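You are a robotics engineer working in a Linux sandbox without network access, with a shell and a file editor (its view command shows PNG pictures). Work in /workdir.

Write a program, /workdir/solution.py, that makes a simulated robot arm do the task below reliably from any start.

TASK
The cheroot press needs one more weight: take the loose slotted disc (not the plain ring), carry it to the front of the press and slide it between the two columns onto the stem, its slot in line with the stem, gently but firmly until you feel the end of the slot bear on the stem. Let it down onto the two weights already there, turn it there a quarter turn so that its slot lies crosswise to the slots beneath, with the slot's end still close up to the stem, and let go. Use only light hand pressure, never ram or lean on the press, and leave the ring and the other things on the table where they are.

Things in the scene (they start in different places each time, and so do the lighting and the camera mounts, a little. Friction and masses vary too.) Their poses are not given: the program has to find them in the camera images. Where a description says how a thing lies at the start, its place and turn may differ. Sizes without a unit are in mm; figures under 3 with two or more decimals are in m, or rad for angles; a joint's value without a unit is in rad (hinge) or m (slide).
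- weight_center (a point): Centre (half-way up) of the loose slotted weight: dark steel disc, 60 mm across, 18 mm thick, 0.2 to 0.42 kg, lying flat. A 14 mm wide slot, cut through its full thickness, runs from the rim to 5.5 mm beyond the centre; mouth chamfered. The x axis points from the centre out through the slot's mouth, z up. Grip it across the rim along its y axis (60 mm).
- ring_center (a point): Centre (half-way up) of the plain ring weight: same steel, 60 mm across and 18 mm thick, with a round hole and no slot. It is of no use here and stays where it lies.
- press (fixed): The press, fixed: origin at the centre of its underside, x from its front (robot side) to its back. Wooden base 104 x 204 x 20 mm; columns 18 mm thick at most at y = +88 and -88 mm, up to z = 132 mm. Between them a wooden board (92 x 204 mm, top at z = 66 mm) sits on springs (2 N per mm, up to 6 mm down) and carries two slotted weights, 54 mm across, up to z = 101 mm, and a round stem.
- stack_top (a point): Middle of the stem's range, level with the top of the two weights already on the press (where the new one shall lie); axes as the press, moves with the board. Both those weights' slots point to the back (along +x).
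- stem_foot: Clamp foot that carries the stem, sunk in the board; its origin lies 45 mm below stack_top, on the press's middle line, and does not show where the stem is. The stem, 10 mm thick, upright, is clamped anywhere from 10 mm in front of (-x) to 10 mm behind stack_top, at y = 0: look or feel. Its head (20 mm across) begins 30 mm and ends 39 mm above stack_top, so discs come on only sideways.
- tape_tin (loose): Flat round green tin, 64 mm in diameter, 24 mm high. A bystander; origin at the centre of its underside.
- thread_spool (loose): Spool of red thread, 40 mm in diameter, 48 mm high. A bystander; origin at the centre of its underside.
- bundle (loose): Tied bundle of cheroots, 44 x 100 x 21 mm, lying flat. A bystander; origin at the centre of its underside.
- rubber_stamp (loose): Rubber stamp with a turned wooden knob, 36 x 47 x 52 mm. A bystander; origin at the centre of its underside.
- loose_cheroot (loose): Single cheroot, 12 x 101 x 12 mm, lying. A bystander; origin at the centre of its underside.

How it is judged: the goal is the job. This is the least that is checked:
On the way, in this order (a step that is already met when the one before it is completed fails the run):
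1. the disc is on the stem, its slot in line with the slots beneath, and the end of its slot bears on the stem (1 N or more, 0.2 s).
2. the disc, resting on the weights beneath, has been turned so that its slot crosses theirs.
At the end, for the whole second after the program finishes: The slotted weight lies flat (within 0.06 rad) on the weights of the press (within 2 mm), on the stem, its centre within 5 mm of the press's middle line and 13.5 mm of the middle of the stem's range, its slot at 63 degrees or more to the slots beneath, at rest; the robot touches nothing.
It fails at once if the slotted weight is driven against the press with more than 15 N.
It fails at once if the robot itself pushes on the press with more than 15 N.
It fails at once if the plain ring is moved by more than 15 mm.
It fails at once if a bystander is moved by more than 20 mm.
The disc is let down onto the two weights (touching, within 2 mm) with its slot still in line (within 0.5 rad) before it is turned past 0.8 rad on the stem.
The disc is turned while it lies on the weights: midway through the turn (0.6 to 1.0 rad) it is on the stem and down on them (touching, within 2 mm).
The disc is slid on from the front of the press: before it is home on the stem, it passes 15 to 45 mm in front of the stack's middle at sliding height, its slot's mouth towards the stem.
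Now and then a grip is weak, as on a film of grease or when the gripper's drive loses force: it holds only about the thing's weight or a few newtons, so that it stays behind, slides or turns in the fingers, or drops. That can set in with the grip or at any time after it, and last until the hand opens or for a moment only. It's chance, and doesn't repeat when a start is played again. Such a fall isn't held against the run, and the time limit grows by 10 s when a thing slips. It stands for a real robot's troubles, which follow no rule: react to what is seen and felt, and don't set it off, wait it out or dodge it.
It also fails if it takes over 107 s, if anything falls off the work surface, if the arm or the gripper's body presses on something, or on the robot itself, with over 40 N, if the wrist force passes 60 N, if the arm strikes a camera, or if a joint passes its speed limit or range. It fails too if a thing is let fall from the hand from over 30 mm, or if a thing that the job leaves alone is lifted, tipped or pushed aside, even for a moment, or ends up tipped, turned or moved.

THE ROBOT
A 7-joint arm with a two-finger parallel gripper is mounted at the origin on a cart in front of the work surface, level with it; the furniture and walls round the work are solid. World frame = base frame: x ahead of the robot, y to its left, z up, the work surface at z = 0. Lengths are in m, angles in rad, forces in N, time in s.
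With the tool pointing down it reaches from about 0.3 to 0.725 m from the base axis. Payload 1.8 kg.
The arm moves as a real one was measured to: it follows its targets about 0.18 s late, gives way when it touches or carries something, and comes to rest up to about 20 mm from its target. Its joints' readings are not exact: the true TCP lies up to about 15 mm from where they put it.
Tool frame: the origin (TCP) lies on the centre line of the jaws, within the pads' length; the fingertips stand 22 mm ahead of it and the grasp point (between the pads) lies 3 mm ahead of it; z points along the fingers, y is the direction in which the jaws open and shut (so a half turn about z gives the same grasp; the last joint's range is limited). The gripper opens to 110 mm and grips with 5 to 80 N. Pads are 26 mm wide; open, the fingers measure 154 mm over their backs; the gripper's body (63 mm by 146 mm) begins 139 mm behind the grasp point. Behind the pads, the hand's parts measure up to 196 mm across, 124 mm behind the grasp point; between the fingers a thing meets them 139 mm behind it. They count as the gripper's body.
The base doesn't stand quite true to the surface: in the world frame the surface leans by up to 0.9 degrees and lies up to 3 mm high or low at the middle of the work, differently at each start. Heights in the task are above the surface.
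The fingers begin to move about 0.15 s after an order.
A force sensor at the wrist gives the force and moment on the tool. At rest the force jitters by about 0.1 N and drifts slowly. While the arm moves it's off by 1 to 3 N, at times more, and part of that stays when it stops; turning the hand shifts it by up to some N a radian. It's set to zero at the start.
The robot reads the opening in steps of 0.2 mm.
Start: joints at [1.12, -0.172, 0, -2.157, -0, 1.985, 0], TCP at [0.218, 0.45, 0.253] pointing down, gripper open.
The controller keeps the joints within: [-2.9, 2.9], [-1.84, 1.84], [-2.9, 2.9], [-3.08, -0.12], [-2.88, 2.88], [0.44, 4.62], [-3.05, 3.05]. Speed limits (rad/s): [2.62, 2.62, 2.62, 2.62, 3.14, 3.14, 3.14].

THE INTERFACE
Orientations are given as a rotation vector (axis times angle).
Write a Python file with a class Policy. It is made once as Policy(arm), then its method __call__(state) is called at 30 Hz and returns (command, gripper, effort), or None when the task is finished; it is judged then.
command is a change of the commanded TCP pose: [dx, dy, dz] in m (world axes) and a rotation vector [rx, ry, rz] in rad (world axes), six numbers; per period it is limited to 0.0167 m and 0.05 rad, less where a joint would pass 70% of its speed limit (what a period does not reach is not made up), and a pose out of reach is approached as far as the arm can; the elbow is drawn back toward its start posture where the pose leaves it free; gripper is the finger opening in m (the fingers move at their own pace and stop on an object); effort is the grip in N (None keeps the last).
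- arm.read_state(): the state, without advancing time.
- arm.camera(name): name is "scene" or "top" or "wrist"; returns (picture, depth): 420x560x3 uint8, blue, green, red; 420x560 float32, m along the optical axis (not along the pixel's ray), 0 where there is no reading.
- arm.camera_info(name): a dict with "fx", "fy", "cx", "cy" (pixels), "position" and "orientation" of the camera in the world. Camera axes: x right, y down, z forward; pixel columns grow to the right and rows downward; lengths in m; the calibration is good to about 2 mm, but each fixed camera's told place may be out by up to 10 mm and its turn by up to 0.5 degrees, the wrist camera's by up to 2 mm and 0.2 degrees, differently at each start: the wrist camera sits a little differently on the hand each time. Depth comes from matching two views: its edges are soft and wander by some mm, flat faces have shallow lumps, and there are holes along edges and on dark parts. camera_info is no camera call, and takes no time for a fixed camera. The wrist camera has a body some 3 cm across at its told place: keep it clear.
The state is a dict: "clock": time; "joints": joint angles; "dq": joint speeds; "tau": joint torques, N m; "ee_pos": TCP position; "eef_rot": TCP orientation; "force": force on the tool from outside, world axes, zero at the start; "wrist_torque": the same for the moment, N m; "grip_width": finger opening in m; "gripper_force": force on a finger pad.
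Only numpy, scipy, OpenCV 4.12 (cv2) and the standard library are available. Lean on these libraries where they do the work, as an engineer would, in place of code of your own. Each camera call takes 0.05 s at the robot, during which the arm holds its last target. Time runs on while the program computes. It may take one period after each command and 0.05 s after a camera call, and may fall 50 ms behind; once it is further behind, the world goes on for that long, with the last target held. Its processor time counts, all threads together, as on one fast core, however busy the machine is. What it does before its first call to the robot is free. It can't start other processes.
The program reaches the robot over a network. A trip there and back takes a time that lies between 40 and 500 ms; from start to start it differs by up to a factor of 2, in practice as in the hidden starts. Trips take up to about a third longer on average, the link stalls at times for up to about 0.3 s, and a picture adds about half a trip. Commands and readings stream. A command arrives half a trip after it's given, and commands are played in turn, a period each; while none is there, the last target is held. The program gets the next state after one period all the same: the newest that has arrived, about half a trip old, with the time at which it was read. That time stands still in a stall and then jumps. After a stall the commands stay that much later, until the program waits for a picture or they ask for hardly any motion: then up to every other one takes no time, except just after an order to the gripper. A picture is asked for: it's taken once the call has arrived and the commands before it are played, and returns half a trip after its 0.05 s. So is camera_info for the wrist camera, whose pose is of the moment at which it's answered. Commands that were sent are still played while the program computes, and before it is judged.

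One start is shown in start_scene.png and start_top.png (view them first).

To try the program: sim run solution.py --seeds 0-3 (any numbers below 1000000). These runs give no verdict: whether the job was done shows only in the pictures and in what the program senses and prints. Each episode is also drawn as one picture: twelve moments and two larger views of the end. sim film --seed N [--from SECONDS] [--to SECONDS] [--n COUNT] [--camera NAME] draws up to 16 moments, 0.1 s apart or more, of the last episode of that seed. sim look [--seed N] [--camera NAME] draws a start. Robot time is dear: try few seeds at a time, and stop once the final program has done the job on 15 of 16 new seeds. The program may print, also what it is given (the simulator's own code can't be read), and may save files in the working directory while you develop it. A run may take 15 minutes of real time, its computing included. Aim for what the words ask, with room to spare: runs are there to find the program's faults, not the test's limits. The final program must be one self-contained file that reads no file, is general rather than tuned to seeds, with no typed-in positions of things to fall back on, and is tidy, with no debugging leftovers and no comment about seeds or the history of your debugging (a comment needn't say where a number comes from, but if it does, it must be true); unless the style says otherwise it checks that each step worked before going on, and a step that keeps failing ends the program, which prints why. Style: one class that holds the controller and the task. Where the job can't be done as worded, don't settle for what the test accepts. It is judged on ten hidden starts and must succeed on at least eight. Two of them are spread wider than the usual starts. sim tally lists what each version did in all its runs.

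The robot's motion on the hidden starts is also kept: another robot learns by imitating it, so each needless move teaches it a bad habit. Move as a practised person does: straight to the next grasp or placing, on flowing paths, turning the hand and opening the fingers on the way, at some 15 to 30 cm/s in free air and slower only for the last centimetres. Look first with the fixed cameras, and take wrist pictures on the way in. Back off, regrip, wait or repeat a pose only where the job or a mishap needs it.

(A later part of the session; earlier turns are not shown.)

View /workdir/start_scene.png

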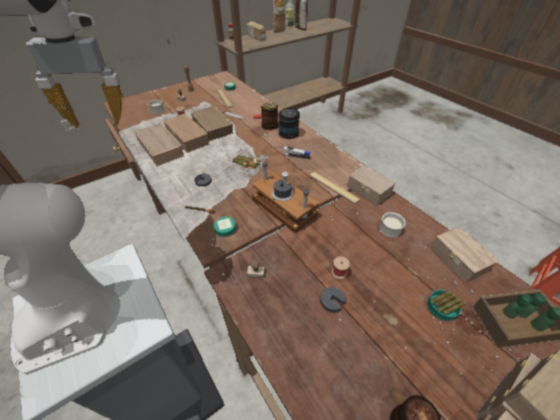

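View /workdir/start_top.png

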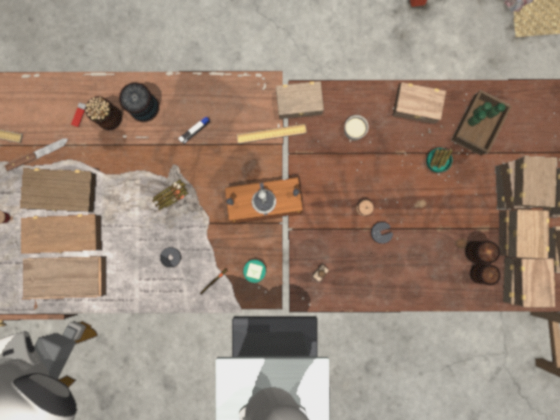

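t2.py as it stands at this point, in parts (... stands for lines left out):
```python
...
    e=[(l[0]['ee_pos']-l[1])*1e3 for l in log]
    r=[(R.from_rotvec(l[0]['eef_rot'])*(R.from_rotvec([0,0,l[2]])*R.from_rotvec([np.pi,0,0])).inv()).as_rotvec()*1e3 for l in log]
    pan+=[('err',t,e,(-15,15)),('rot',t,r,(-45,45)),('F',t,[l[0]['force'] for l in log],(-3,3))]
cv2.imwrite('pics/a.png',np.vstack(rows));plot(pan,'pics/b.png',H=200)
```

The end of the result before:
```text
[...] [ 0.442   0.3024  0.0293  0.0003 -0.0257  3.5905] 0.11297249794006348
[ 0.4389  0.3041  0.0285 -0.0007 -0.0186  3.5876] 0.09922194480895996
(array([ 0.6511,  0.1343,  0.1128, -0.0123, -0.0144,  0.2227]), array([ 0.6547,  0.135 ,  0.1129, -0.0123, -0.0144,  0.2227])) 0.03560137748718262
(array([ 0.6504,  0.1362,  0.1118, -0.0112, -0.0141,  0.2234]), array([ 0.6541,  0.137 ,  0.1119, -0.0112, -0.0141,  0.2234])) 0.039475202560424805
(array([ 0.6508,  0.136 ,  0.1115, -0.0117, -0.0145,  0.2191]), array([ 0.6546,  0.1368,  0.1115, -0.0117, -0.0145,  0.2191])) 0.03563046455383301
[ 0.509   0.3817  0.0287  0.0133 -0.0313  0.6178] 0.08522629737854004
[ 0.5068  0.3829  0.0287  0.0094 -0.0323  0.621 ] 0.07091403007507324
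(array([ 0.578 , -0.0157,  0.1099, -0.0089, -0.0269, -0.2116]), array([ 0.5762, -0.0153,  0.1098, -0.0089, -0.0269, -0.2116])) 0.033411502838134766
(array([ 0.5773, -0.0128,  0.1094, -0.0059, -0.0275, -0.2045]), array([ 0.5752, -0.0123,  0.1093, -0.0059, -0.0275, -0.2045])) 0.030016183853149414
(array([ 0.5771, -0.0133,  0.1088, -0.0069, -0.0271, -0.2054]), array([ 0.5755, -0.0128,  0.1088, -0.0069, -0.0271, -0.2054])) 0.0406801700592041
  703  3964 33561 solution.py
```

```bash
cd /workdir; cat > pl.py <<'E'
import sys,pickle,numpy as np,cv2
from plot import plot
pan=[]
for k in sys.argv[1:]:
    log,views,marks=pickle.load(open(f'data/r{k}.pkl','rb'))
    print([(n,round(t,1)) for n,t in marks])
    t=[l['st']['clock'] for l in log];g=lambda n:np.array([l[n] for l in log])
    rel=g('rel')*1e3;rel[:,2]-=18
    pan+=[('F',t,g('F'),(-6,6)),('rel mm',t,rel[:,:3],(-9,9)),('off',t,g('off')[:,:3]*1e3,(-15,15)),('goal-hand',t,(g('goal')-g('hand'))[:,:3]*1e3,(-15,15)),('rel tilt, grip',t,np.c_[rel[:,3:5],[l['st']['gripper_force'] for l in log],[l['st']['grip_width']*1e3-60 for l in log]],(-45,45))]
plot(pan,'pics/b.png',H=200)
E
python3 dev.py; sim run dev_run.py --seeds 0-1
```

```text
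seed 0: ran (27.01 s, 0.32 s of it while the program computed)
  peaks (forces smoothed over 0.04 s; joint_speed as a share of its limit): {'wrist_N': 6.37, 'joint_speed': 0.27}
  printed:
    pick 7.6 hold [  1.   0.  -7. -14.  -8.  11.] w 0.0562 F [-0.7  0.3  0.4] tr 6
    carry 10.1 hold [ -3.  -1.  -9. -21. -11.  34.] stem [6.4 0.2] F [-0.1  1.9 -4. ]
    slide_on 13.7 [-4.3 -0.2 23.5 -0.7  0.2  0.3] Fmax 4.8
    bear_on_stem 15.9 [ 2.5 -0.5 23.5 -6.4 18.1  2.2] Fmax 5.0
    let_down 18.3 [ 2.  -0.4 14.5 -9.3 29.1  3. ] Fmax 5.2
    turn_crosswise 23.0 [   4.7    1.3   14.   -18.    13.  1580.8] Fmax 4.2
    END 25.5 [   1.7    1.    18.    -0.6   -1.1 1558.3]
    done: the disc lies crosswise on the stack
    log 7700
seed 1: ran (25.9 s, 0.36 s of it while the program computed)
  peaks (forces smoothed over 0.04 s; joint_speed as a share of its limit): {'wrist_N': 5.41, 'joint_speed': 0.51}
  printed:
    pick 6.8 hold [-2.  0. -7. 10.  2. 87.] w 0.0562 F [-0.3 -0.2  0.3] tr 6
    carry 11.0 hold [  1.   1.  -8.  11.  -1. 104.] stem [-3.5  0.1] F [ 0.5 -0.3 -2.9]
    slide_on 14.3 [-5.  -0.8 23.5 -4.4  1.1 -4.7] Fmax 3.6
    bear_on_stem 16.5 [ 3.3 -0.5 23.5  8.1 20.  -8.1] Fmax 4.0
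    let_down 18.7 [  2.8  -0.6  14.2  13.5  31.7 -10.1] Fmax 4.4
    turn_crosswise 22.0 [   2.4   -3.2   14.    19.6   37.4 1593.3] Fmax 5.1
    END 24.4 [   2.     0.8   17.5   -2.5   -0.8 1564.8]
    done: the disc lies crosswise on the stack
    log 7360
seed 0 drawn, picture: /workdir/pics/film_11_0.png
seed 1 drawn, picture: /workdir/pics/film_11_1.png
2 run
```

```bash
cd /workdir; python3 pl.py 7700 7360; cat > vw.py <<'E'
import sys,pickle,numpy as np,cv2
rows=[]
for k in sys.argv[1:]:
    log,views,marks=pickle.load(open(f'data/r{k}.pkl','rb'))
    for v in views:
        im=v[2].picture.copy();cv2.putText(im,'%s %s %.1f'%(k,v[0],v[1]),(5,410),0,.7,(0,255,255),2);rows.append(im)
while len(rows)%3: rows.append(rows[0]*0)
cv2.imwrite('pics/a.png',np.vstack([np.hstack(rows[i:i+3]) for i in range(0,len(rows),3)]))
E
python3 vw.py 7700 7360
```

View /workdir/pics/b.png

View /workdir/pics/a.png

View /workdir/pics/film_11_0.png

```text
[('pick', 0.0), ('set_fingers', 7.1), ('carry', 7.6), ('slide_on', 10.1), ('bear_on_stem', 13.7), ('let_down', 15.9), ('turn_crosswise', 18.3), ('let_go', 23.0), ('set_fingers', 23.0)]
[('pick', 0.0), ('set_fingers', 6.2), ('carry', 6.8), ('slide_on', 11.0), ('bear_on_stem', 14.3), ('let_down', 16.5), ('turn_crosswise', 18.7), ('let_go', 22.0), ('set_fingers', 22.0)]
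```

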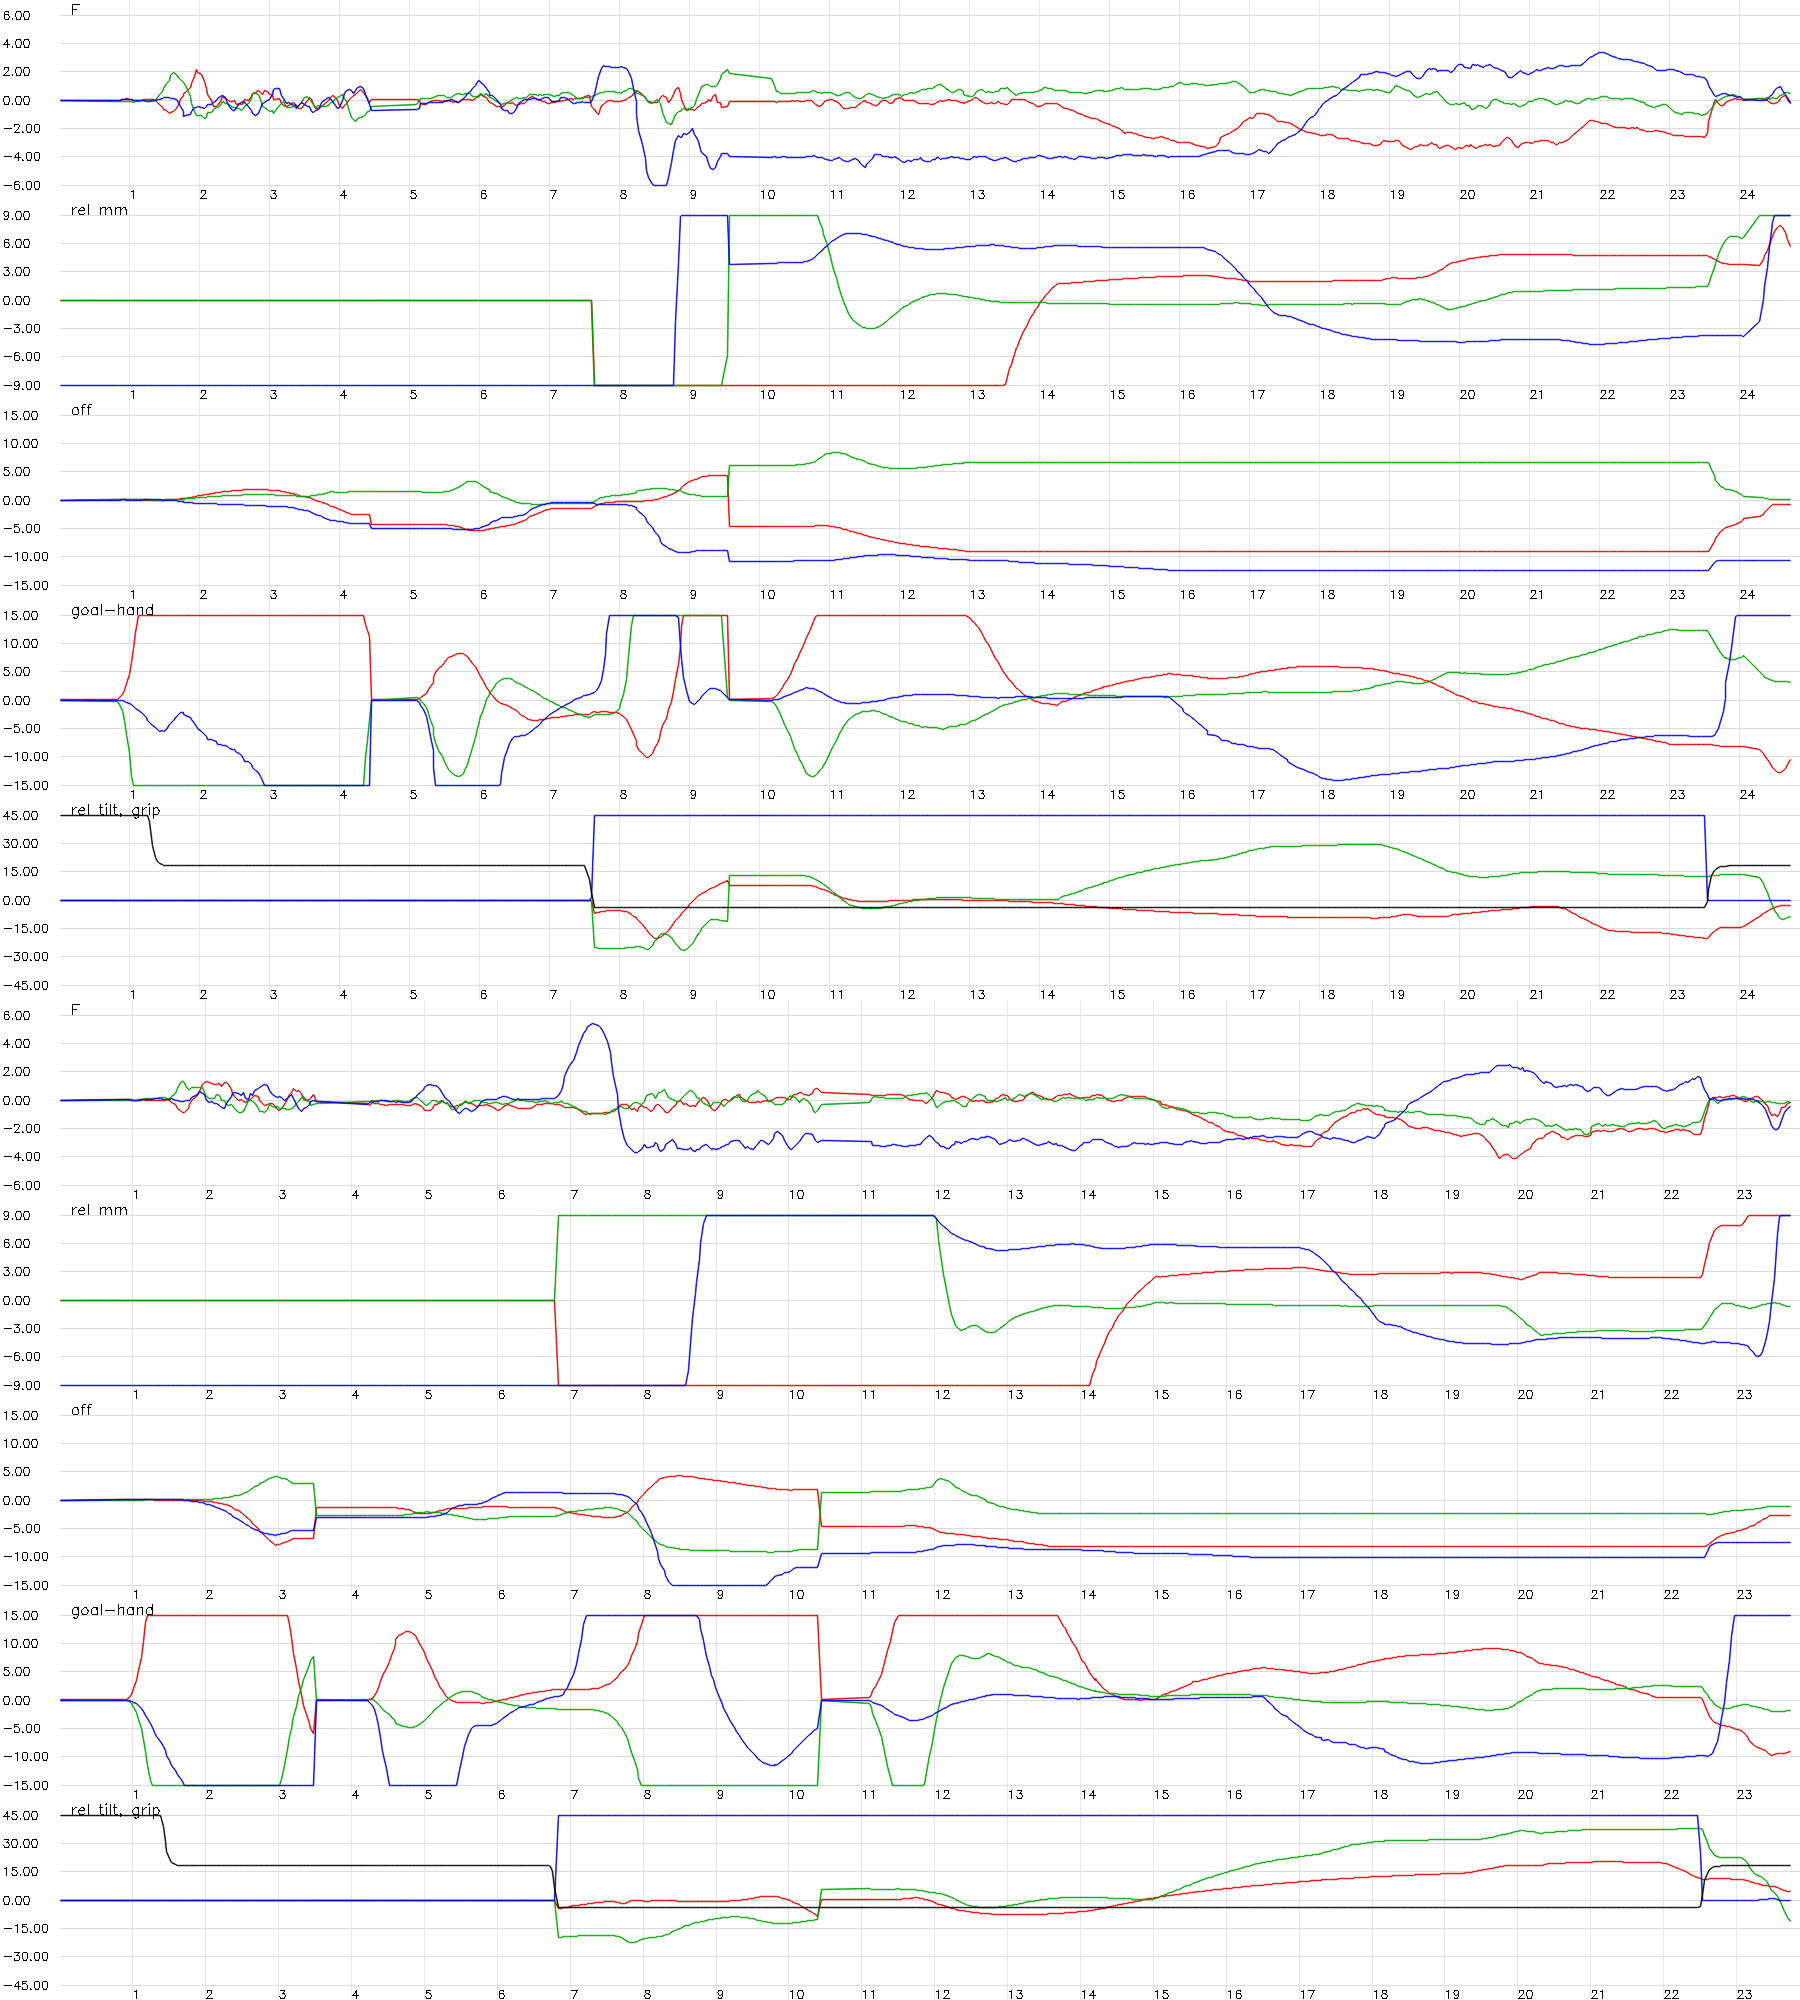

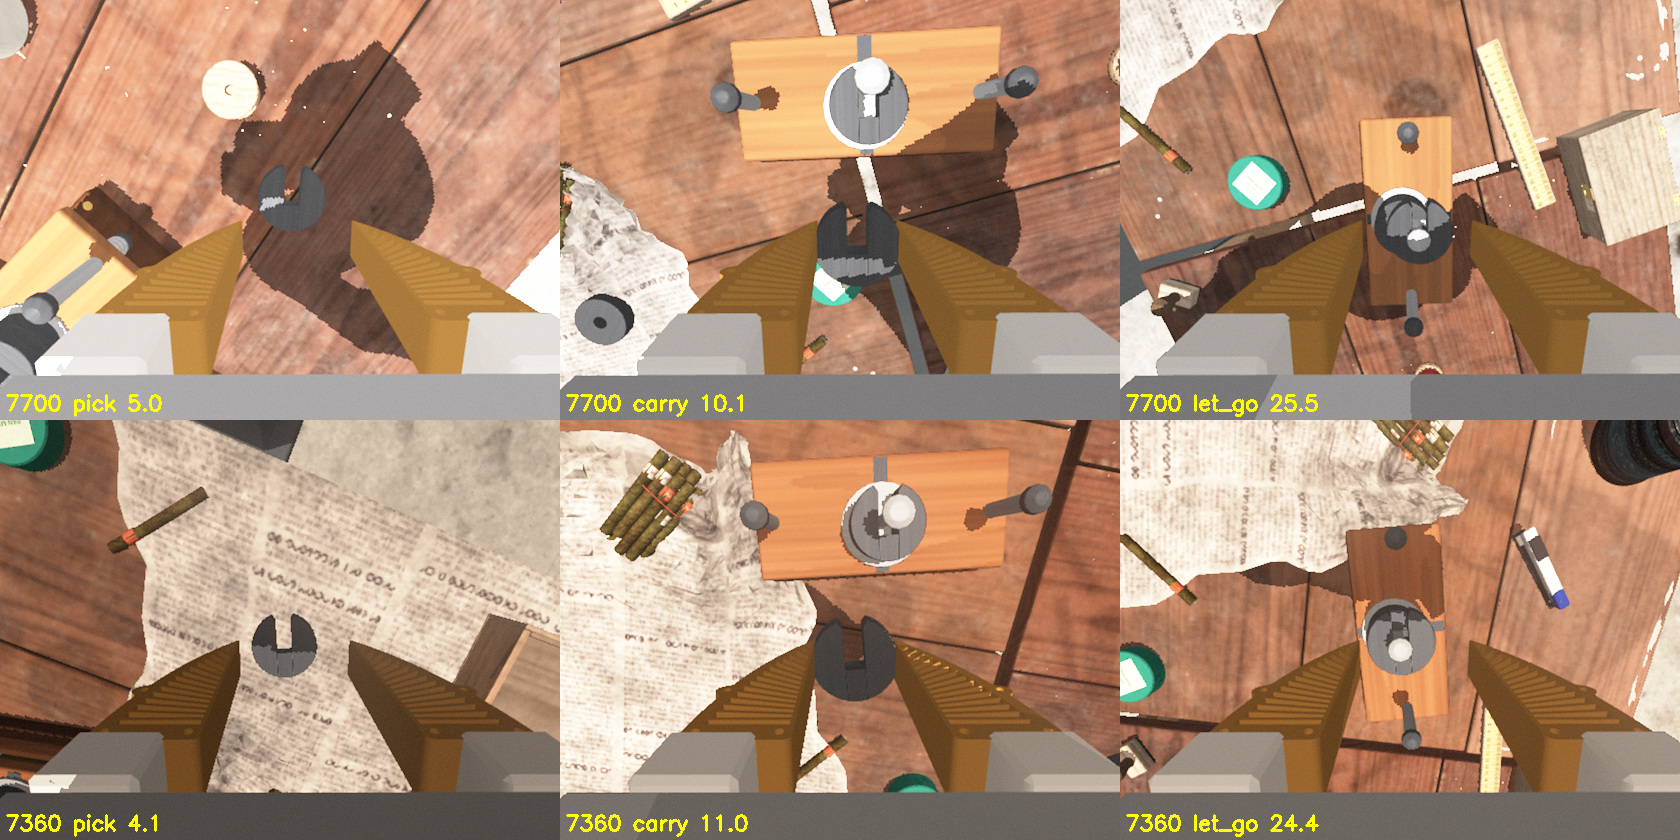

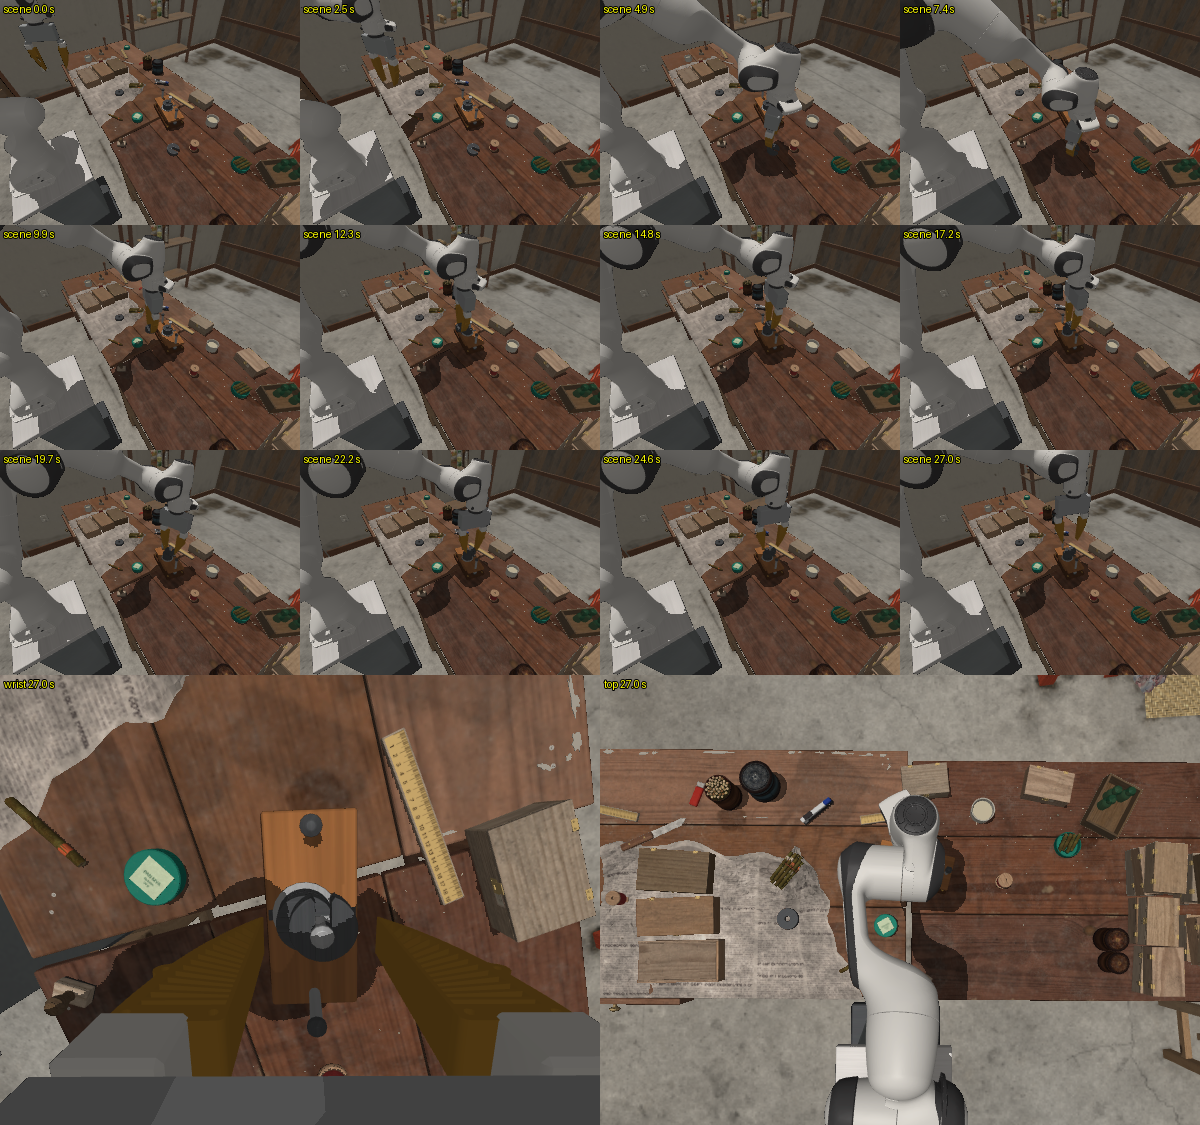

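```bash
cd /workdir; python3 - <<'E'
s=open('solution.py').read()
a=s.index('# ---------------------------------------------------------------- controller and task')
head=s[:a]
i=head.index('# How the job is done.');j=head.index('# ---------------------------------------------------------------- geometry')
head=head[:i]+'''# How the job is done.
OPEN, WIDE, SHUT = 0.078, 0.092, 0.030  # finger openings: to grasp, to let go, to hold
GRIP = 45.0            # N
GRIP_DEPTH = 0.0145    # fingertips below the disc's top face
HOVER = 0.080          # wrist pictures are taken this far above the grasp
OVER_PRESS = 0.20      # with the TCP this high, the hand and the disc clear the press
STAND_OFF = 0.080      # the slide starts this far in front of the stack's middle
SLIDE_GAP = 0.006      # between disc and stack while sliding on
BEAR, KEEP, REST = 4.5, 2.0, 1.0  # N: on the stem, on it while turning, down on the stack
MAX_PUSH, MAX_KNOCK = 9.0, 14.0   # N: a contact, or a free move, is broken off above this
SPEED, YAW_SPEED = 0.28, 1.3
MAX_TWIST = 2.9        # usable range of the last joint
ARM_LAG = 0.18
ARM_STIFFNESS = 700.0  # N/m, roughly
ATTEMPTS = 6

# Axes along which the arm's offset from its target is made up.
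ALL_AXES, NO_AXES = np.ones(6), np.zeros(6)
ROTATION, ROTATION_AND_HEIGHT = np.array([0, 0, 0, 1, 1, 1]), np.array([0, 0, 1, 1, 1, 1])


'''+head[j:]
body='''# ---------------------------------------------------------------- controller and task

class Policy:
    """The task is a generator that yields one command a period. A RuntimeError is a mishap."""

    def __init__(self, arm):
        self.arm = arm
        self.steps = self.task()
        self.state = None
        self.fresh = False            # the state is newer than the one before
        self.opening = OPEN

        self.hand = None              # measured pose
        self.goal = None              # where the hand should be
        self.offset = np.zeros(6)     # how far the arm stays from its target
        self.target = None            # commanded pose: the goal less the offset
        self.in_transit = None        # targets sent but not yet seen in the readings
        self.followed = None          # where an arm with nothing but lag would be

        self.force = np.zeros(3)      # smoothed, without the sensor's offset
        self.forces = deque(maxlen=4)
        self.force_offset = np.zeros(3)
        self.offset_fit = np.zeros((3, 4))
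        self.start_axes = self.axes_change = None

        self.wrist_info = self.mount = None
        self.disc = self.stem = self.stack = None
        self.ring = []                # where the other steel disc lies, if it was seen
        self.clutter = None           # x, y, height of whatever stands on the surface
        self.lying = None             # the disc's pose where it first lay
        self.top_error = np.zeros(6)  # from the top camera's poses to the arm's own readings
        self.measured = False         # self.disc comes from a close look and still holds
        self.hold = None              # the disc's pose in the hand
        self.holding = False
        self.hold_is_bad = False
        self.seated = False           # the disc has borne on the stem and lies on the stack

    def __call__(self, state):
        self.sense(state)
        command = next(self.steps, None)
        return None if command is None else (command, self.opening, GRIP)

    # ------------------------------------------------------------ sensing

    def sense(self, state):
        self.fresh = self.state is None or state["clock"] > self.state["clock"]
        self.state = state
        frame = np.eye(4)
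        frame[:3, :3] = Rotation.from_rotvec(state["eef_rot"]).as_matrix() @ FLIP
        frame[:3, 3] = state["ee_pos"]
        self.hand = pose_of(frame, azimuth(state["ee_pos"]) - state["joints"][6])
        if self.start_axes is None:
            self.start_axes = frame[:3, :3]
        self.axes_change = frame[:3, :3] - self.start_axes
        if self.fresh:
            self.forces.append(state["force"] - self.axes_change @ self.force_offset)
            self.force = np.mean(self.forces, axis=0)

    def learn_force_offset(self):
        """The sensor's offset turns with the hand; fit it to the level forces in free air."""
        rows = self.axes_change[:2]
        self.offset_fit += rows.T @ np.c_[rows, self.state["force"][:2]]
        self.force_offset = np.linalg.solve(self.offset_fit[:, :3] + 0.2 * np.eye(3), self.offset_fit[:, 3])

    def look(self):
        """Let the hand come to rest and take a wrist picture."""
        for _ in range(round((ARM_LAG + 0.07) / DT)):
            yield from self.step(self.goal, NO_AXES)
        picture, depth = self.arm.camera("wrist")
        self.sense(self.arm.read_state())
        self.goal, self.offset, self.followed = self.hand.copy(), self.hand - self.target, self.target.copy()
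        self.in_transit.extend([self.target] * self.in_transit.maxlen)
        return make_view(picture, depth, self.wrist_info, matrix_of(self.hand) @ self.mount)

    def fixed_view(self, name):
        picture, depth = self.arm.camera(name)
        info = self.arm.camera_info(name)
        return make_view(picture, depth, info, camera_matrix(info))

    def held_disc(self):
        return pose_of(matrix_of(self.hand) @ matrix_of(self.hold))

    def hand_for(self, disc):
        """The hand's pose that puts the held disc at `disc`."""
        return pose_of(matrix_of(disc) @ np.linalg.inv(matrix_of(self.hold)), disc[5])

    def on_stack(self, disc):
        place = relative(self.stack, disc)
        return np.hypot(*place[:2]) < 0.04 and abs(place[2] - DISC_THICKNESS) < 0.008

    # ------------------------------------------------------------ motion

    def step(self, goal, axes=ALL_AXES):
        """One period towards `goal`, making up the arm's offset along `axes`."""
        self.followed += (self.in_transit[0] - self.followed) * DT / ARM_LAG
        if self.fresh:
            # A misjudged delay looks like an offset along the motion, so that part counts less.
            pace = (self.target - self.followed) / (ARM_LAG + DT * len(self.in_transit))
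            speed = np.linalg.norm(pace[:3])
            error = self.hand - self.followed - self.offset
            error[:3] -= pace[:3] * (pace[:3] @ error[:3]) / (speed ** 2 + 0.012 ** 2)
            error[5] /= 1 + (pace[5] / 0.1) ** 2
            self.offset += error * axes * DT / 0.3 / (1 + (speed / 0.09) ** 2)
        self.goal = np.array(goal)
        change = self.goal - self.offset - self.target
        target = self.target + np.r_[capped(change[:3], 0.016), capped(change[3:], 0.049)]
        turn = Rotation.from_matrix(matrix_of(target)[:3, :3] @ matrix_of(self.target)[:3, :3].T)
        command = np.r_[target[:3] - self.target[:3], turn.as_rotvec()]
        self.target = target
        self.in_transit.append(target)
        yield command
        if self.holding and self.state["grip_width"] < 2 * DISC_RADIUS - 0.012:
            self.holding = False
            self.disc = np.r_[self.held_disc()[:2], self.lying[2:5], self.held_disc()[5]]
            raise RuntimeError("the disc slipped out of the fingers")

    def move(self, end, via=(), speed=SPEED, turning=(0.0, 1.0), in_air=True):
        """Flow along a curve to `end`; the hand turns during the `turning` part of the way."""
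        start = self.goal.copy()
        path = curve([start[:3], *via, end[:3]])
        length = np.r_[0.0, np.cumsum(np.linalg.norm(np.diff(path, axis=0), axis=1) + 1e-9)]
        cruise = max(length[-1] / speed, np.linalg.norm(end[3:] - start[3:]) / YAW_SPEED / np.ptp(turning))
        ramp = np.clip(cruise, 0.25, 0.5)
        for share in progress(cruise + ramp, ramp):
            position = [np.interp(share * length[-1], length, axis) for axis in path.T]
            turned = np.interp(share, turning, (0.0, 1.0))
            yield from self.step(np.r_[position, start[3:] + turned * (end[3:] - start[3:])])
            if in_air and self.fresh and self.hand[2] > 0.07:
                self.learn_force_offset()
            if np.linalg.norm(self.force) > (MAX_KNOCK if in_air else MAX_PUSH):
                raise RuntimeError("the hand ran into something")

    def give(self, wanted):
        """This period's shift of the goal that brings the force on the hand towards `wanted`."""
        if np.linalg.norm(self.force) > MAX_PUSH:
            raise RuntimeError("a contact became too hard")
        delay = DT * len(self.in_transit) + ARM_LAG
        speed = capped(self.force - wanted, 5.0) * 0.9 / (ARM_STIFFNESS * max(delay, 0.4))
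        return np.r_[speed * DT * self.fresh, 0.0, 0.0, 0.0]

    def lower_until_carried(self, surface, level_force):
        """Let the disc down on `surface`; true once that takes its weight."""
        carried = 0.0
        for _ in range(round(6 / DT)):
            yield from self.step(self.goal + self.give(level_force + 1.5 * REST * UP), ROTATION)
            gap = relative(surface, self.held_disc())[2] - DISC_THICKNESS
            carried = carried + DT * self.fresh if self.force[2] > 0 else 0.0
            if carried > (0.1 if gap < 0.001 else 0.8):
                return True
            if gap < -0.009:
                break
        return False

    def open_fingers(self, opening):
        """Open the fingers while taking the lean off the arm, so that the hand stays put."""
        self.holding, self.opening = False, opening
        here = self.hand.copy()
        for _ in range(round(2 / DT)):
            yield from self.step(self.goal + np.r_[capped(here[:3] - self.goal[:3], 0.05 * DT), 0, 0, 0], NO_AXES)
            if self.state["grip_width"] > 2 * DISC_RADIUS + 0.008:
                return
        raise RuntimeError("the fingers did not open")

    def shut_fingers(self):
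        """Shut the fingers until they stop; true if they then grip with full force."""
        self.opening = SHUT
        stopped = 0.0
        for _ in range(round(2.5 / DT)):
            width = self.state["grip_width"]
            yield from self.step(self.goal, NO_AXES)
            if self.state["gripper_force"] > 0.6 * GRIP:
                return True
            if width < OPEN - 0.008 and abs(self.state["grip_width"] - width) < 0.0003:
                stopped += DT * self.fresh
            if stopped > 0.3:
                break
        return False

    # ------------------------------------------------------------ the task

    def task(self):
        if not self.survey():
            return
        for attempt in range(ATTEMPTS):
            try:
                if attempt:
                    yield from self.recover()
                if not self.holding:
                    yield from self.pick()
                    if not self.seated:
                        yield from self.carry()
                if not self.seated:
                    yield from self.take_aim()
                    yield from self.slide_on()
                    yield from self.bear_on_stem()
                    yield from self.let_down()
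                yield from self.turn_crosswise()
                yield from self.let_go()
                print("done: the disc lies crosswise on the stack")
                return
            except RuntimeError as mishap:
                print(f"mishap at {self.state['clock']:.1f} s: {mishap}")
        print(f"giving up: {ATTEMPTS} attempts have failed")

    def survey(self):
        """Note the wrist camera's mount and the link's delay; find press and disc from above."""
        self.goal, self.target, self.followed = self.hand.copy(), self.hand.copy(), self.hand.copy()
        self.wrist_info = self.arm.camera_info("wrist")
        self.mount = np.linalg.inv(matrix_of(self.hand)) @ camera_matrix(self.wrist_info)
        asked = self.arm.read_state()["clock"]
        view = self.fixed_view("top")
        # The first answer shows half a trip; a picture takes one and a half. A stall only adds.
        trip = min(2 * (asked - self.state["clock"]), (self.arm.read_state()["clock"] - asked - 0.05) / 1.5)
        periods = round(np.clip(trip, 0.04, 0.6) / DT) + 1
        self.in_transit = deque([self.target] * periods, maxlen=periods)
        for attempt in range(3):
            if attempt:
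                view = self.fixed_view("top")
            plane, height = height_map(view)
            self.stem = self.stack = spot_press(view, height)
            discs = spot_discs(view, plane, height)
            if self.stack is not None and discs:
                self.disc, self.ring = discs[0], discs[1:2]
                raised = (height > 0.008) & (height < 0.2)
                clutter = np.c_[view.points[raised][:, :2], height[raised]]
                self.clutter = clutter[np.linalg.norm(clutter[:, :2] - self.disc[:2], axis=1) > DISC_RADIUS + 0.008]
                return True
        print("giving up: the top camera doesn't show both the press and the disc")
        return False

    def clutter_near(self, place, radius):
        near = self.clutter - np.r_[place[:2], 0.0]
        return near[np.hypot(near[:, 0], near[:, 1]) < radius]

    def grasp_pose(self, disc):
        """Across the rim, camera over the mouth; skewed only for the last joint or for room."""
        yaws = azimuth(disc) + np.linspace(-MAX_TWIST, MAX_TWIST, 581)
        skew = abs(wrap(yaws - disc[5]))
        pad_on_mouth = abs(skew - np.pi / 2) < 0.6
        cost = skew + 0.02 * abs(yaws - self.hand[5]) + 10 * pad_on_mouth
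        if not self.on_stack(disc):
            near = self.clutter_near(disc, 0.075)[:, :2]
            along = near @ [np.cos(yaws), np.sin(yaws)]
            across = near @ [-np.sin(yaws), np.cos(yaws)]
            cost += 0.04 * ((abs(along) < PAD_HALF_WIDTH + 0.006)
                            & (abs(across) < OPEN / 2 + FINGER_THICKNESS + 0.004)).sum(0)
        return shifted(np.r_[disc[:5], yaws[cost.argmin()]], z=FINGERTIP - GRIP_DEPTH)

    def go_above(self, pose):
        """Move to a viewpoint over `pose`, staying above the press until the hand is there."""
        end = shifted(pose, z=HOVER)
        if (self.clutter_near(pose, 0.09)[:, 2] > 0.055).sum() > 5:
            end = shifted(pose, z=max(HOVER, OVER_PRESS - pose[2]))
        start, via = self.goal[:3], []
        if np.linalg.norm(end[:2] - start[:2]) > 0.1 or end[2] > OVER_PRESS - 0.03:
            high = OVER_PRESS + 0.03
            middle = (start[:2] + end[:2]) / 2
            middle *= max(1.0, 0.40 / np.hypot(*middle))  # round the base, not through it
            rise = [np.r_[start[:2], high]] * 2 if start[2] < OVER_PRESS - 0.03 else []
            via = rise + [np.r_[middle, high], np.r_[end[:2], high]]
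        yield from self.move(end, via)

    def note_disc(self, disc):
        """Take over a close measurement; the first one also corrects the top camera's layout."""
        if self.lying is None:
            self.lying = disc
            self.top_error[:5] = (disc - self.disc)[:5]
            self.clutter[:, :2] += self.top_error[:2]
            self.stem = self.stack = self.stack + self.top_error
        self.disc, self.measured = disc, True
        self.seated = self.seated and self.on_stack(disc)

    def pick(self):
        """Take a close look at the disc on the way down, and grip it."""
        for _ in range(2):
            grasp = self.grasp_pose(self.disc)
            away = relative(grasp, self.hand)
            if self.measured and np.hypot(*away[:2]) < 0.04 and abs(self.hand[5] - grasp[5]) < 0.5:
                break
            self.measured = False
            yield from self.go_above(grasp)
            disc = measure_disc((yield from self.look()), self.disc, reach=0.04)
            if disc is None:
                raise RuntimeError("the slotted disc is not where it was expected")
            self.note_disc(disc)
        grasp, self.measured, self.opening = self.grasp_pose(self.disc), False, OPEN
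        above = relative(grasp, self.goal)[2]
        yield from self.move(shifted(grasp, z=0.005), [shifted(grasp, z=share * above)[:3] for share in (0.8, 0.5)],
                             speed=0.14, turning=(0.0, 0.6), in_air=False)
        for period in range(round(2.5 / DT)):
            yield from self.step(self.goal + capped(grasp - self.goal, 0.012 * DT))
            there = (abs(relative(grasp, self.hand)[:3]) < [0.004, 0.004, 0.002]).all()
            if (there and period * DT > 0.3) or self.force[2] > 3:
                break
        if not (yield from self.shut_fingers()):
            print("the grip feels weak: gripping again")
            yield from self.open_fingers(OPEN)
            yield from self.shut_fingers()
        if not -0.009 < self.state["grip_width"] - 2 * DISC_RADIUS < 0.004:
            raise RuntimeError("the fingers did not close on the disc's rim")
        self.hold = relative(self.hand, self.disc) * [1, 0, 1, 1, 1, 1]  # the jaws centre it
        self.holding, self.hold_is_bad = True, False

    def stand_off(self):
        return self.hand_for(shifted(self.stack, -STAND_OFF, 0.0, DISC_THICKNESS + SLIDE_GAP + 0.010))

    def carry(self):
        """Bring the disc round the columns to the front of the press."""
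        if self.on_stack(self.disc):
            yield from self.move(shifted(self.goal, z=SLIDE_GAP + 0.003), speed=0.02, in_air=False)
            return
        start, end = self.goal[:3], self.stand_off()
        if abs(self.hold[5]) > MAX_SKEW:
            yield from self.move(np.r_[start[:2], OVER_PRESS, self.goal[3:]])
            self.hold_is_bad = True
            raise RuntimeError("there was only room for a grip that doesn't suit the press")
        columns = np.array([shifted(self.stack, y=y)[:2] for y in (-COLUMN_Y, COLUMN_Y)])
        side = relative(self.stack, self.goal)[1]
        for swing in np.arange(0.10, 0.26, 0.02):
            via = [np.r_[xy[:2], end[2]] for xy in (start, start, shifted(self.stack, -swing, 0.6 * side),
                                                    shifted(self.stack, -swing, 0.1 * side))]
            if np.linalg.norm(curve([start, *via, end[:3]])[:, None, :2] - columns, axis=2).min() > 0.09:
                break
        else:
            via = [np.r_[xy[:2], OVER_PRESS + 0.05] for xy in (start, start, start, end, end)]
        crowded = (self.clutter_near(start, 0.08)[:, 2] > 0.03).sum() > 5
        yield from self.move(end, via, turning=(0.3 if crowded else 0.08, 1.0))

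    def take_aim(self):
        """Measure the held disc and the stem in one picture."""
        view = yield from self.look()
        disc = measure_disc(view, self.held_disc(), reach=0.02, half_height=0.02)
        if disc is not None:
            self.hold = relative(self.hand, disc)
        self.hold_is_bad = (disc is None or abs(self.hold[0]) > 0.009 or self.hold[2] < 0.008 - FINGERTIP
                            or np.hypot(*self.hold[3:5]) > 0.12 or abs(self.hold[5]) > MAX_SKEW + 0.05)
        self.find_stem(view)
        if self.hold_is_bad:
            raise RuntimeError("the disc has shifted in the fingers")

    def find_stem(self, view):
        found = measure_stem(view, self.stack)
        if found is None:
            raise RuntimeError("the press can't be made out")
        self.stem, self.stack = found

    def slide_on(self):
        """Slide the slot over the stem until its end is about to touch."""
        home = shifted(self.stem, z=DISC_THICKNESS + SLIDE_GAP)
        along = relative(home, self.held_disc())[0]
        aside = self.goal - self.hand_for(shifted(home, along))
        speed, since, lined_up = 0.0, 0.0, along > -0.035
        while along < 0 or since < 0.7:
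            since += DT
            miss = relative(home, self.held_disc())
            lined_up |= since > 0.9 and abs(miss[1] + 0.025 * miss[5]) < 0.0025 and abs(miss[2]) < 0.003
            if not lined_up and since > 5:
                raise RuntimeError("the disc won't line up with the stem")
            # The mouth stays short of the stem's head until the slot is in line.
            room = max(0.0, (0.0 if lined_up else -0.041) - along)
            speed = min(0.045, speed + 0.1 * DT, 2.0 * room + 0.010 * (lined_up and along < 0))
            along += speed * DT
            fade = np.cos(np.pi / 2 * min(1.0, since / 0.7)) ** 2
            yield from self.step(self.hand_for(shifted(home, along)) + fade * aside,
                                 ALL_AXES if miss[0] < -0.028 else ROTATION_AND_HEIGHT)
            push = self.force @ matrix_of(home)[:3, :3]
            if push[0] < -2.5 and miss[0] > -0.005:
                return
            if np.hypot(*push[:2]) > 5.5 or abs(push[2]) > 8:
                raise RuntimeError("the disc caught on the way onto the stem")

    def bear_on_stem(self):
        """Push until the slot's end is felt to bear on the stem: a steady force and no advance."""
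        axes = matrix_of(self.stem)[:3, :3]
        felt = deque(maxlen=round(0.4 / DT))
        for _ in range(round(6 / DT)):
            push = self.force @ axes
            yield from self.step(self.goal + self.give(axes @ [-BEAR, 0.0, push[2]]), ROTATION_AND_HEIGHT)
            along = relative(self.stem, self.held_disc())[0]
            if -push[0] < 0.65 * BEAR or along < -0.005:
                felt.clear()
            elif self.fresh:
                felt.append(along)
            if len(felt) == felt.maxlen and np.ptp(felt) < 0.001:
                return
            if along > 0.008:
                break
        raise RuntimeError("the slot's end was not felt to bear on the stem")

    def let_down(self):
        self.seated = yield from self.lower_until_carried(self.stem, -KEEP * heading(self.stem[5]))
        if not self.seated:
            raise RuntimeError("the stack was not felt to carry the disc")

    def turn_crosswise(self):
        """Turn the disc about the stem, keeping it down and the slot's end up to the stem."""
        disc = self.held_disc()
        now = relative(self.stem, disc)[5]
        angle = (np.pi / 2 if now > -0.5 else -np.pi / 2) - now
        pivot = np.r_[disc[:3], self.stem[3:]]
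        lever, start_yaw = matrix_of(relative(pivot, self.goal)), self.goal[5]
        given = np.zeros(6)

        def turn_to(share):
            slot = heading(self.held_disc()[5])
            given[:] += self.give(REST * UP - KEEP * slot)
            goal = pose_of(matrix_of(pivot) @ transform(yaw=share * angle) @ lever, start_yaw + share * angle)
            yield from self.step(goal + given, ROTATION)
            return -self.force @ slot

        for share in progress(abs(angle) / 0.9 + 0.5, 0.5):
            yield from turn_to(share)
        settled = 0.0
        for _ in range(round(3 / DT)):
            push = yield from turn_to(1.0)
            crosswise = abs(abs(relative(self.stem, self.held_disc())[5]) - np.pi / 2) < 0.07
            settled = settled + DT if crosswise and push > 0.6 * KEEP else 0.0
            if settled > 0.15:
                break

    def let_go(self):
        """Open the hand, lift it clear and check the result."""
        yield from self.release(WIDE)
        view = yield from self.look()
        disc = measure_disc(view, self.disc)
        if disc is None:
            raise RuntimeError("the disc can't be seen on the stack")
        self.note_disc(disc)
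        self.find_stem(view)
        place = relative(self.stem, disc)
        if not self.on_stack(disc) or np.hypot(*place[3:5]) > 0.06:
            raise RuntimeError("the disc does not lie flat on the stack")
        if abs(abs(place[5]) - np.pi / 2) > 0.2:
            raise RuntimeError("the slot does not lie crosswise")
        if place[:3] @ heading(place[5]) < -0.0025:
            raise RuntimeError("the slot's end is not close up to the stem")

    def release(self, opening):
        self.disc = self.held_disc()
        yield from self.open_fingers(opening)
        yield from self.move(shifted(self.goal, z=0.065), speed=0.15, in_air=False)

    # ------------------------------------------------------------ mishaps

    def recover(self):
        """Get to where the job can go on: the disc held in front of the press, or lying measured."""
        if np.linalg.norm(self.force) > 5:
            for _ in range(round(0.5 / DT)):
                yield from self.step(np.r_[self.hand[:3], self.goal[3:]], NO_AXES)
        if self.holding:
            place = relative(self.stem, self.held_disc())
            if np.hypot(*place[:2]) < 0.014:
                yield from self.lower_until_carried(self.stem, np.zeros(3))
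                yield from self.release(OPEN)
            else:
                if np.hypot(*place[:2]) < STAND_OFF - 0.015:
                    yield from self.move(self.goal - np.r_[(STAND_OFF + place[0]) * heading(self.stem[5]), 0, 0, 0],
                                         speed=0.06)
                if not self.hold_is_bad:
                    yield from self.move(self.stand_off())
                    return
                yield from self.put_down()
        if not self.measured:
            yield from self.search()

    def put_down(self):
        """Lay the disc on the nearest free patch in front of the press, to grip it afresh."""
        spots = [shifted(self.stack, x, y) for x in np.arange(-0.26, -0.12, 0.02) for y in np.arange(-0.3, 0.31, 0.02)]
        spots = [spot for spot in spots if spot[0] > 0.33 and np.hypot(*spot[:2]) > 0.35] + [self.lying]
        spot = min(spots, key=lambda spot: np.linalg.norm(spot[:2] - self.hand[:2])
                   + 0.01 * len(self.clutter_near(spot, 0.072)))
        surface = np.r_[spot[:2], self.lying[2] - DISC_THICKNESS, self.lying[3:5], self.stack[5]]
        # Leave room below for a disc that hangs askew or has slid down.
        end = shifted(surface, z=DISC_THICKNESS + FINGERTIP - GRIP_DEPTH + 0.022, yaw=np.clip(-self.hold[5], -2, 2))
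        height = self.goal[2]
        if np.linalg.norm(spot[:2] - self.hand[:2]) > 0.1:
            height = max(height, OVER_PRESS * (spot is self.lying))
        yield from self.move(end, [np.r_[self.goal[:2], height]] + [np.r_[end[:2], height]] * 3,
                             speed=0.18, turning=(0.0, 0.6))
        yield from self.lower_until_carried(surface, np.zeros(3))
        yield from self.release(OPEN)

    def search(self):
        """Find the disc again: under the hand, else with the fixed cameras."""
        yield from self.open_fingers(OPEN)
        if np.linalg.norm(self.goal[:2] - self.disc[:2]) > 0.03 or self.goal[2] < self.disc[2] + 0.06:
            yaw = azimuth(self.disc) + np.clip(self.goal[5] - azimuth(self.disc), -MAX_TWIST, MAX_TWIST)
            yield from self.go_above(np.r_[self.disc[:5], yaw])
        view = yield from self.look()
        guesses = [self.disc, shifted(self.stack, z=DISC_THICKNESS), *spot_discs(view, *height_map(view))]
        for guess in guesses:
            disc = measure_disc(view, guess, reach=0.05, half_height=0.04)
            if disc is not None:
                self.note_disc(disc)
                return
        for name in ("scene", "top"):
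            if name == "top":
                yield from self.step_aside()
            view = self.fixed_view(name)
            for disc in spot_discs(view, *height_map(view)):
                if all(np.linalg.norm(disc[:2] - ring[:2]) > 0.04 for ring in self.ring):
                    self.disc, self.seated = disc + self.top_error, False
                    return
        raise RuntimeError("the disc can't be found")

    def step_aside(self):
        """Swing the arm out of the top camera's sight of the place where the disc was lost."""
        turn = azimuth(self.disc) + (0.9 if self.disc[1] < 0 else -0.9)
        yield from self.go_above(np.r_[0.45 * heading(turn)[:2], OVER_PRESS - 0.03, 0.0, 0.0, turn])
'''
head=head.replace('''def make_view(picture, depth, info, camera_to_world=None):
    if camera_to_world is None:
        camera_to_world = camera_matrix(info)
''','''def make_view(picture, depth, info, camera_to_world):
    """A picture with the world point of each pixel (NaN where there is no depth)."""
''').replace("ARM_LAG = 0.18\n","MAX_SKEW = 0.6         # of the grip to the slot; with more, a finger would meet the stem's head\nARM_LAG = 0.18\n")
open('solution.py','w').write(head+body)
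d=open('dev.py').read()
d=d.replace("'recover','set_fingers')","'recover','take_aim','put_down','search','step_aside')").replace("n=='carry': print('carry","n=='take_aim': print('aim").replace("elif n in('slide_on'","elif n=='search': print('found %.1f'%s.state['clock'],s.disc,s.measured)\n            elif n in('slide_on'")
open('dev.py','w').write(d)
E
python3 dev.py; sim run dev_run.py --seeds 2-7
```

```text
seed 2: ran (21.97 s, 0.32 s of it while the program computed)
  peaks (forces smoothed over 0.04 s; joint_speed as a share of its limit): {'wrist_N': 5.56, 'joint_speed': 0.29}
  printed:
    pick 6.2 hold [ 0. -0. -9. -1.  0. -3.] w 0.0562 F [-0.8  0.6  0.2] tr 9
    aim 9.1 hold [ -4.  -1. -11.  -5.   1. -11.] stem [ 2.1 -0.2] F [ 0.2 -1.5 -3.5]
    slide_on 12.0 [-10.6  -4.3  23.3 -17.  -11.6   7.9] Fmax 3.8
    bear_on_stem 13.6 [ 2.7 -3.6 22.6  1.5 19.1 -1.1] Fmax 4.5
    let_down 15.3 [ 2.4 -1.3 14.7  8.4  6.   1.1] Fmax 5.6
    turn_crosswise 18.0 [   1.6   -3.    14.8    1.1  -10.7 1550.1] Fmax 5.9
    END 20.4 [  -1.6    0.9   18.1   -2.8    1.  1592.9]
    done: the disc lies crosswise on the stack
    log 8860
seed 3: ran (25.7 s, 0.23 s of it while the program computed)
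  peaks (forces smoothed over 0.04 s; joint_speed as a share of its limit): {'wrist_N': 7.15, 'joint_speed': 0.46}
  printed:
    pick 8.8 hold [ 0.  0. -7.  0. -1.  3.] w 0.0564 F [ 0.3  0.  -0.7] tr 12
    aim 12.0 hold [ 2.  0. -8.  1.  4. 24.] stem [-8.1  0. ] F [ 0.4  0.6 -3.7]
    slide_on 14.8 [ -8.2   4.1  22.8  17.8 -14.3  -5.5] Fmax 4.1
    bear_on_stem 16.8 [ 2.7  3.8 22.2  0.5 18.1 -0.1] Fmax 4.4
    let_down 18.7 [ 2.4  2.6 14.4 -2.2  2.4 -0.2] Fmax 5.1
    turn_crosswise 21.8 [   2.1    3.7   15.7   -7.6  -19.1 1557.5] Fmax 6.2
    END 24.2 [   1.7    0.8   18.    -1.9    0.1 1542.2]
    done: the disc lies crosswise on the stack
    log 8880
seed 4: ran (24.52 s, 0.24 s of it while the program computed)
  peaks (forces smoothed over 0.04 s; joint_speed as a share of its limit): {'wrist_N': 5.4, 'joint_speed': 0.38}
  printed:
    pick 8.1 hold [ 1.  0. -8.  8. -6.  8.] w 0.0564 F [ 0.1  0.3 -0.2] tr 8
    aim 11.6 hold [  4.   0. -10.   3. -11.  50.] stem [2.2 0.1] F [-0.1  0.6 -3. ]
    slide_on 15.0 [-7.1 -0.6 23.3 -1.8  0.1 -2.8] Fmax 3.4
    bear_on_stem 16.6 [ 2.4 -0.6 23.1 -0.9 15.1 -0.2] Fmax 4.4
    let_down 18.3 [ 2.1 -0.4 14.8  0.1  3.4  0.7] Fmax 4.4
    turn_crosswise 20.9 [  -1.7    1.7   14.8    3.5   -1.4 1548. ] Fmax 5.5
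    END 23.1 [  -1.9    0.9   18.    -3.3    1.1 1569.9]
    done: the disc lies crosswise on the stack
    log 7419
seed 5: ran (24.02 s, 0.21 s of it while the program computed)
  peaks (forces smoothed over 0.04 s; joint_speed as a share of its limit): {'wrist_N': 6.5, 'joint_speed': 0.39}
  printed:
    pick 7.8 hold [-3.  0. -8.  3. 11. -2.] w 0.0562 F [-0.4 -0.1  0.6] tr 8
    aim 11.0 hold [  0.  -1. -10.   6.   6. -23.] stem [-9.1  0.1] F [-0.   1.5 -2.4]
    slide_on 14.3 [ -8.    1.   23.5   0.7  -0.4 -14.8] Fmax 2.9
    bear_on_stem 15.8 [ 1.9  0.7 23.1 -3.  16.3  0.7] Fmax 4.0
    let_down 17.5 [ 1.5  2.5 14.8 -0.1  4.2  1.3] Fmax 4.8
    turn_crosswise 20.2 [  -0.3    6.6   15.2   13.4   -6.7 1553.4] Fmax 5.2
    END 22.5 [   0.8    0.4   18.    -0.6    2.2 1585.5]
    done: the disc lies crosswise on the stack
    log 6760
seed 6: ran (22.72 s, 0.28 s of it while the program computed)
  peaks (forces smoothed over 0.04 s; joint_speed as a share of its limit): {'wrist_N': 4.83, 'joint_speed': 0.56}
  printed:
    pick 5.9 hold [-1.  0. -8.  0.  0. -4.] w 0.0562 F [ 0.  -0.   0.5] tr 7
    aim 9.5 hold [ 3. -1. -8.  2. -5. 17.] stem [ 9.4 -0. ] F [ 0.4 -0.2 -2. ]
    slide_on 12.1 [ -5.2  -2.   23.5 -12.4  -2.2 -16.3] Fmax 2.5
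    bear_on_stem 13.8 [ 2.9 -3.6 22.9 -1.5 16.   0.4] Fmax 4.2
    let_down 15.4 [ 2.5 -1.6 14.6  3.4  3.4  3. ] Fmax 4.6
    turn_crosswise 19.0 [  -0.8    0.4   15.2   -0.9   -7.9 1585.1] Fmax 4.8
    END 21.3 [  -2.2    0.7   18.    -2.7    0.8 1533.2]
    done: the disc lies crosswise on the stack
    log 6180
seed 7: ran (23.72 s, 0.31 s of it while the program computed)
  peaks (forces smoothed over 0.04 s; joint_speed as a share of its limit): {'wrist_N': 5.77, 'joint_speed': 0.32}
  printed:
    pick 7.3 hold [ 2. -0. -8. -6. -8. -1.] w 0.0564 F [-0.2  0.4  0.6] tr 13
    aim 9.6 hold [ 0.  0. -8. -6. -7. 18.] stem [-4.1 -0.2] F [ 0.4 -2.  -3. ]
    slide_on 12.1 [-20.3  -1.3  23.3  -3.    2.4   4.4] Fmax 3.6
    bear_on_stem 14.5 [ 3.6 -2.4 23.1  1.6 17.4 -7.3] Fmax 4.6
    let_down 16.6 [ 3.3 -2.1 15.2  3.2  5.8 -3. ] Fmax 5.4
    turn_crosswise 19.5 [   2.    -2.5   16.    -3.7  -13.9 1571.1] Fmax 5.7
    END 22.1 [  -0.1    0.7   17.9    1.6   -2.3 1596.9]
    done: the disc lies crosswise on the stack
    log 6960
seed 2 drawn, picture: /workdir/pics/film_17_2.png
seed 3 drawn, picture: /workdir/pics/film_17_3.png
seed 4 drawn, picture: /workdir/pics/film_17_4.png
seed 5 drawn, picture: /workdir/pics/film_17_5.png
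seed 6 drawn, picture: /workdir/pics/film_17_6.png
seed 7 drawn, picture: /workdir/pics/film_17_7.png
6 run
```

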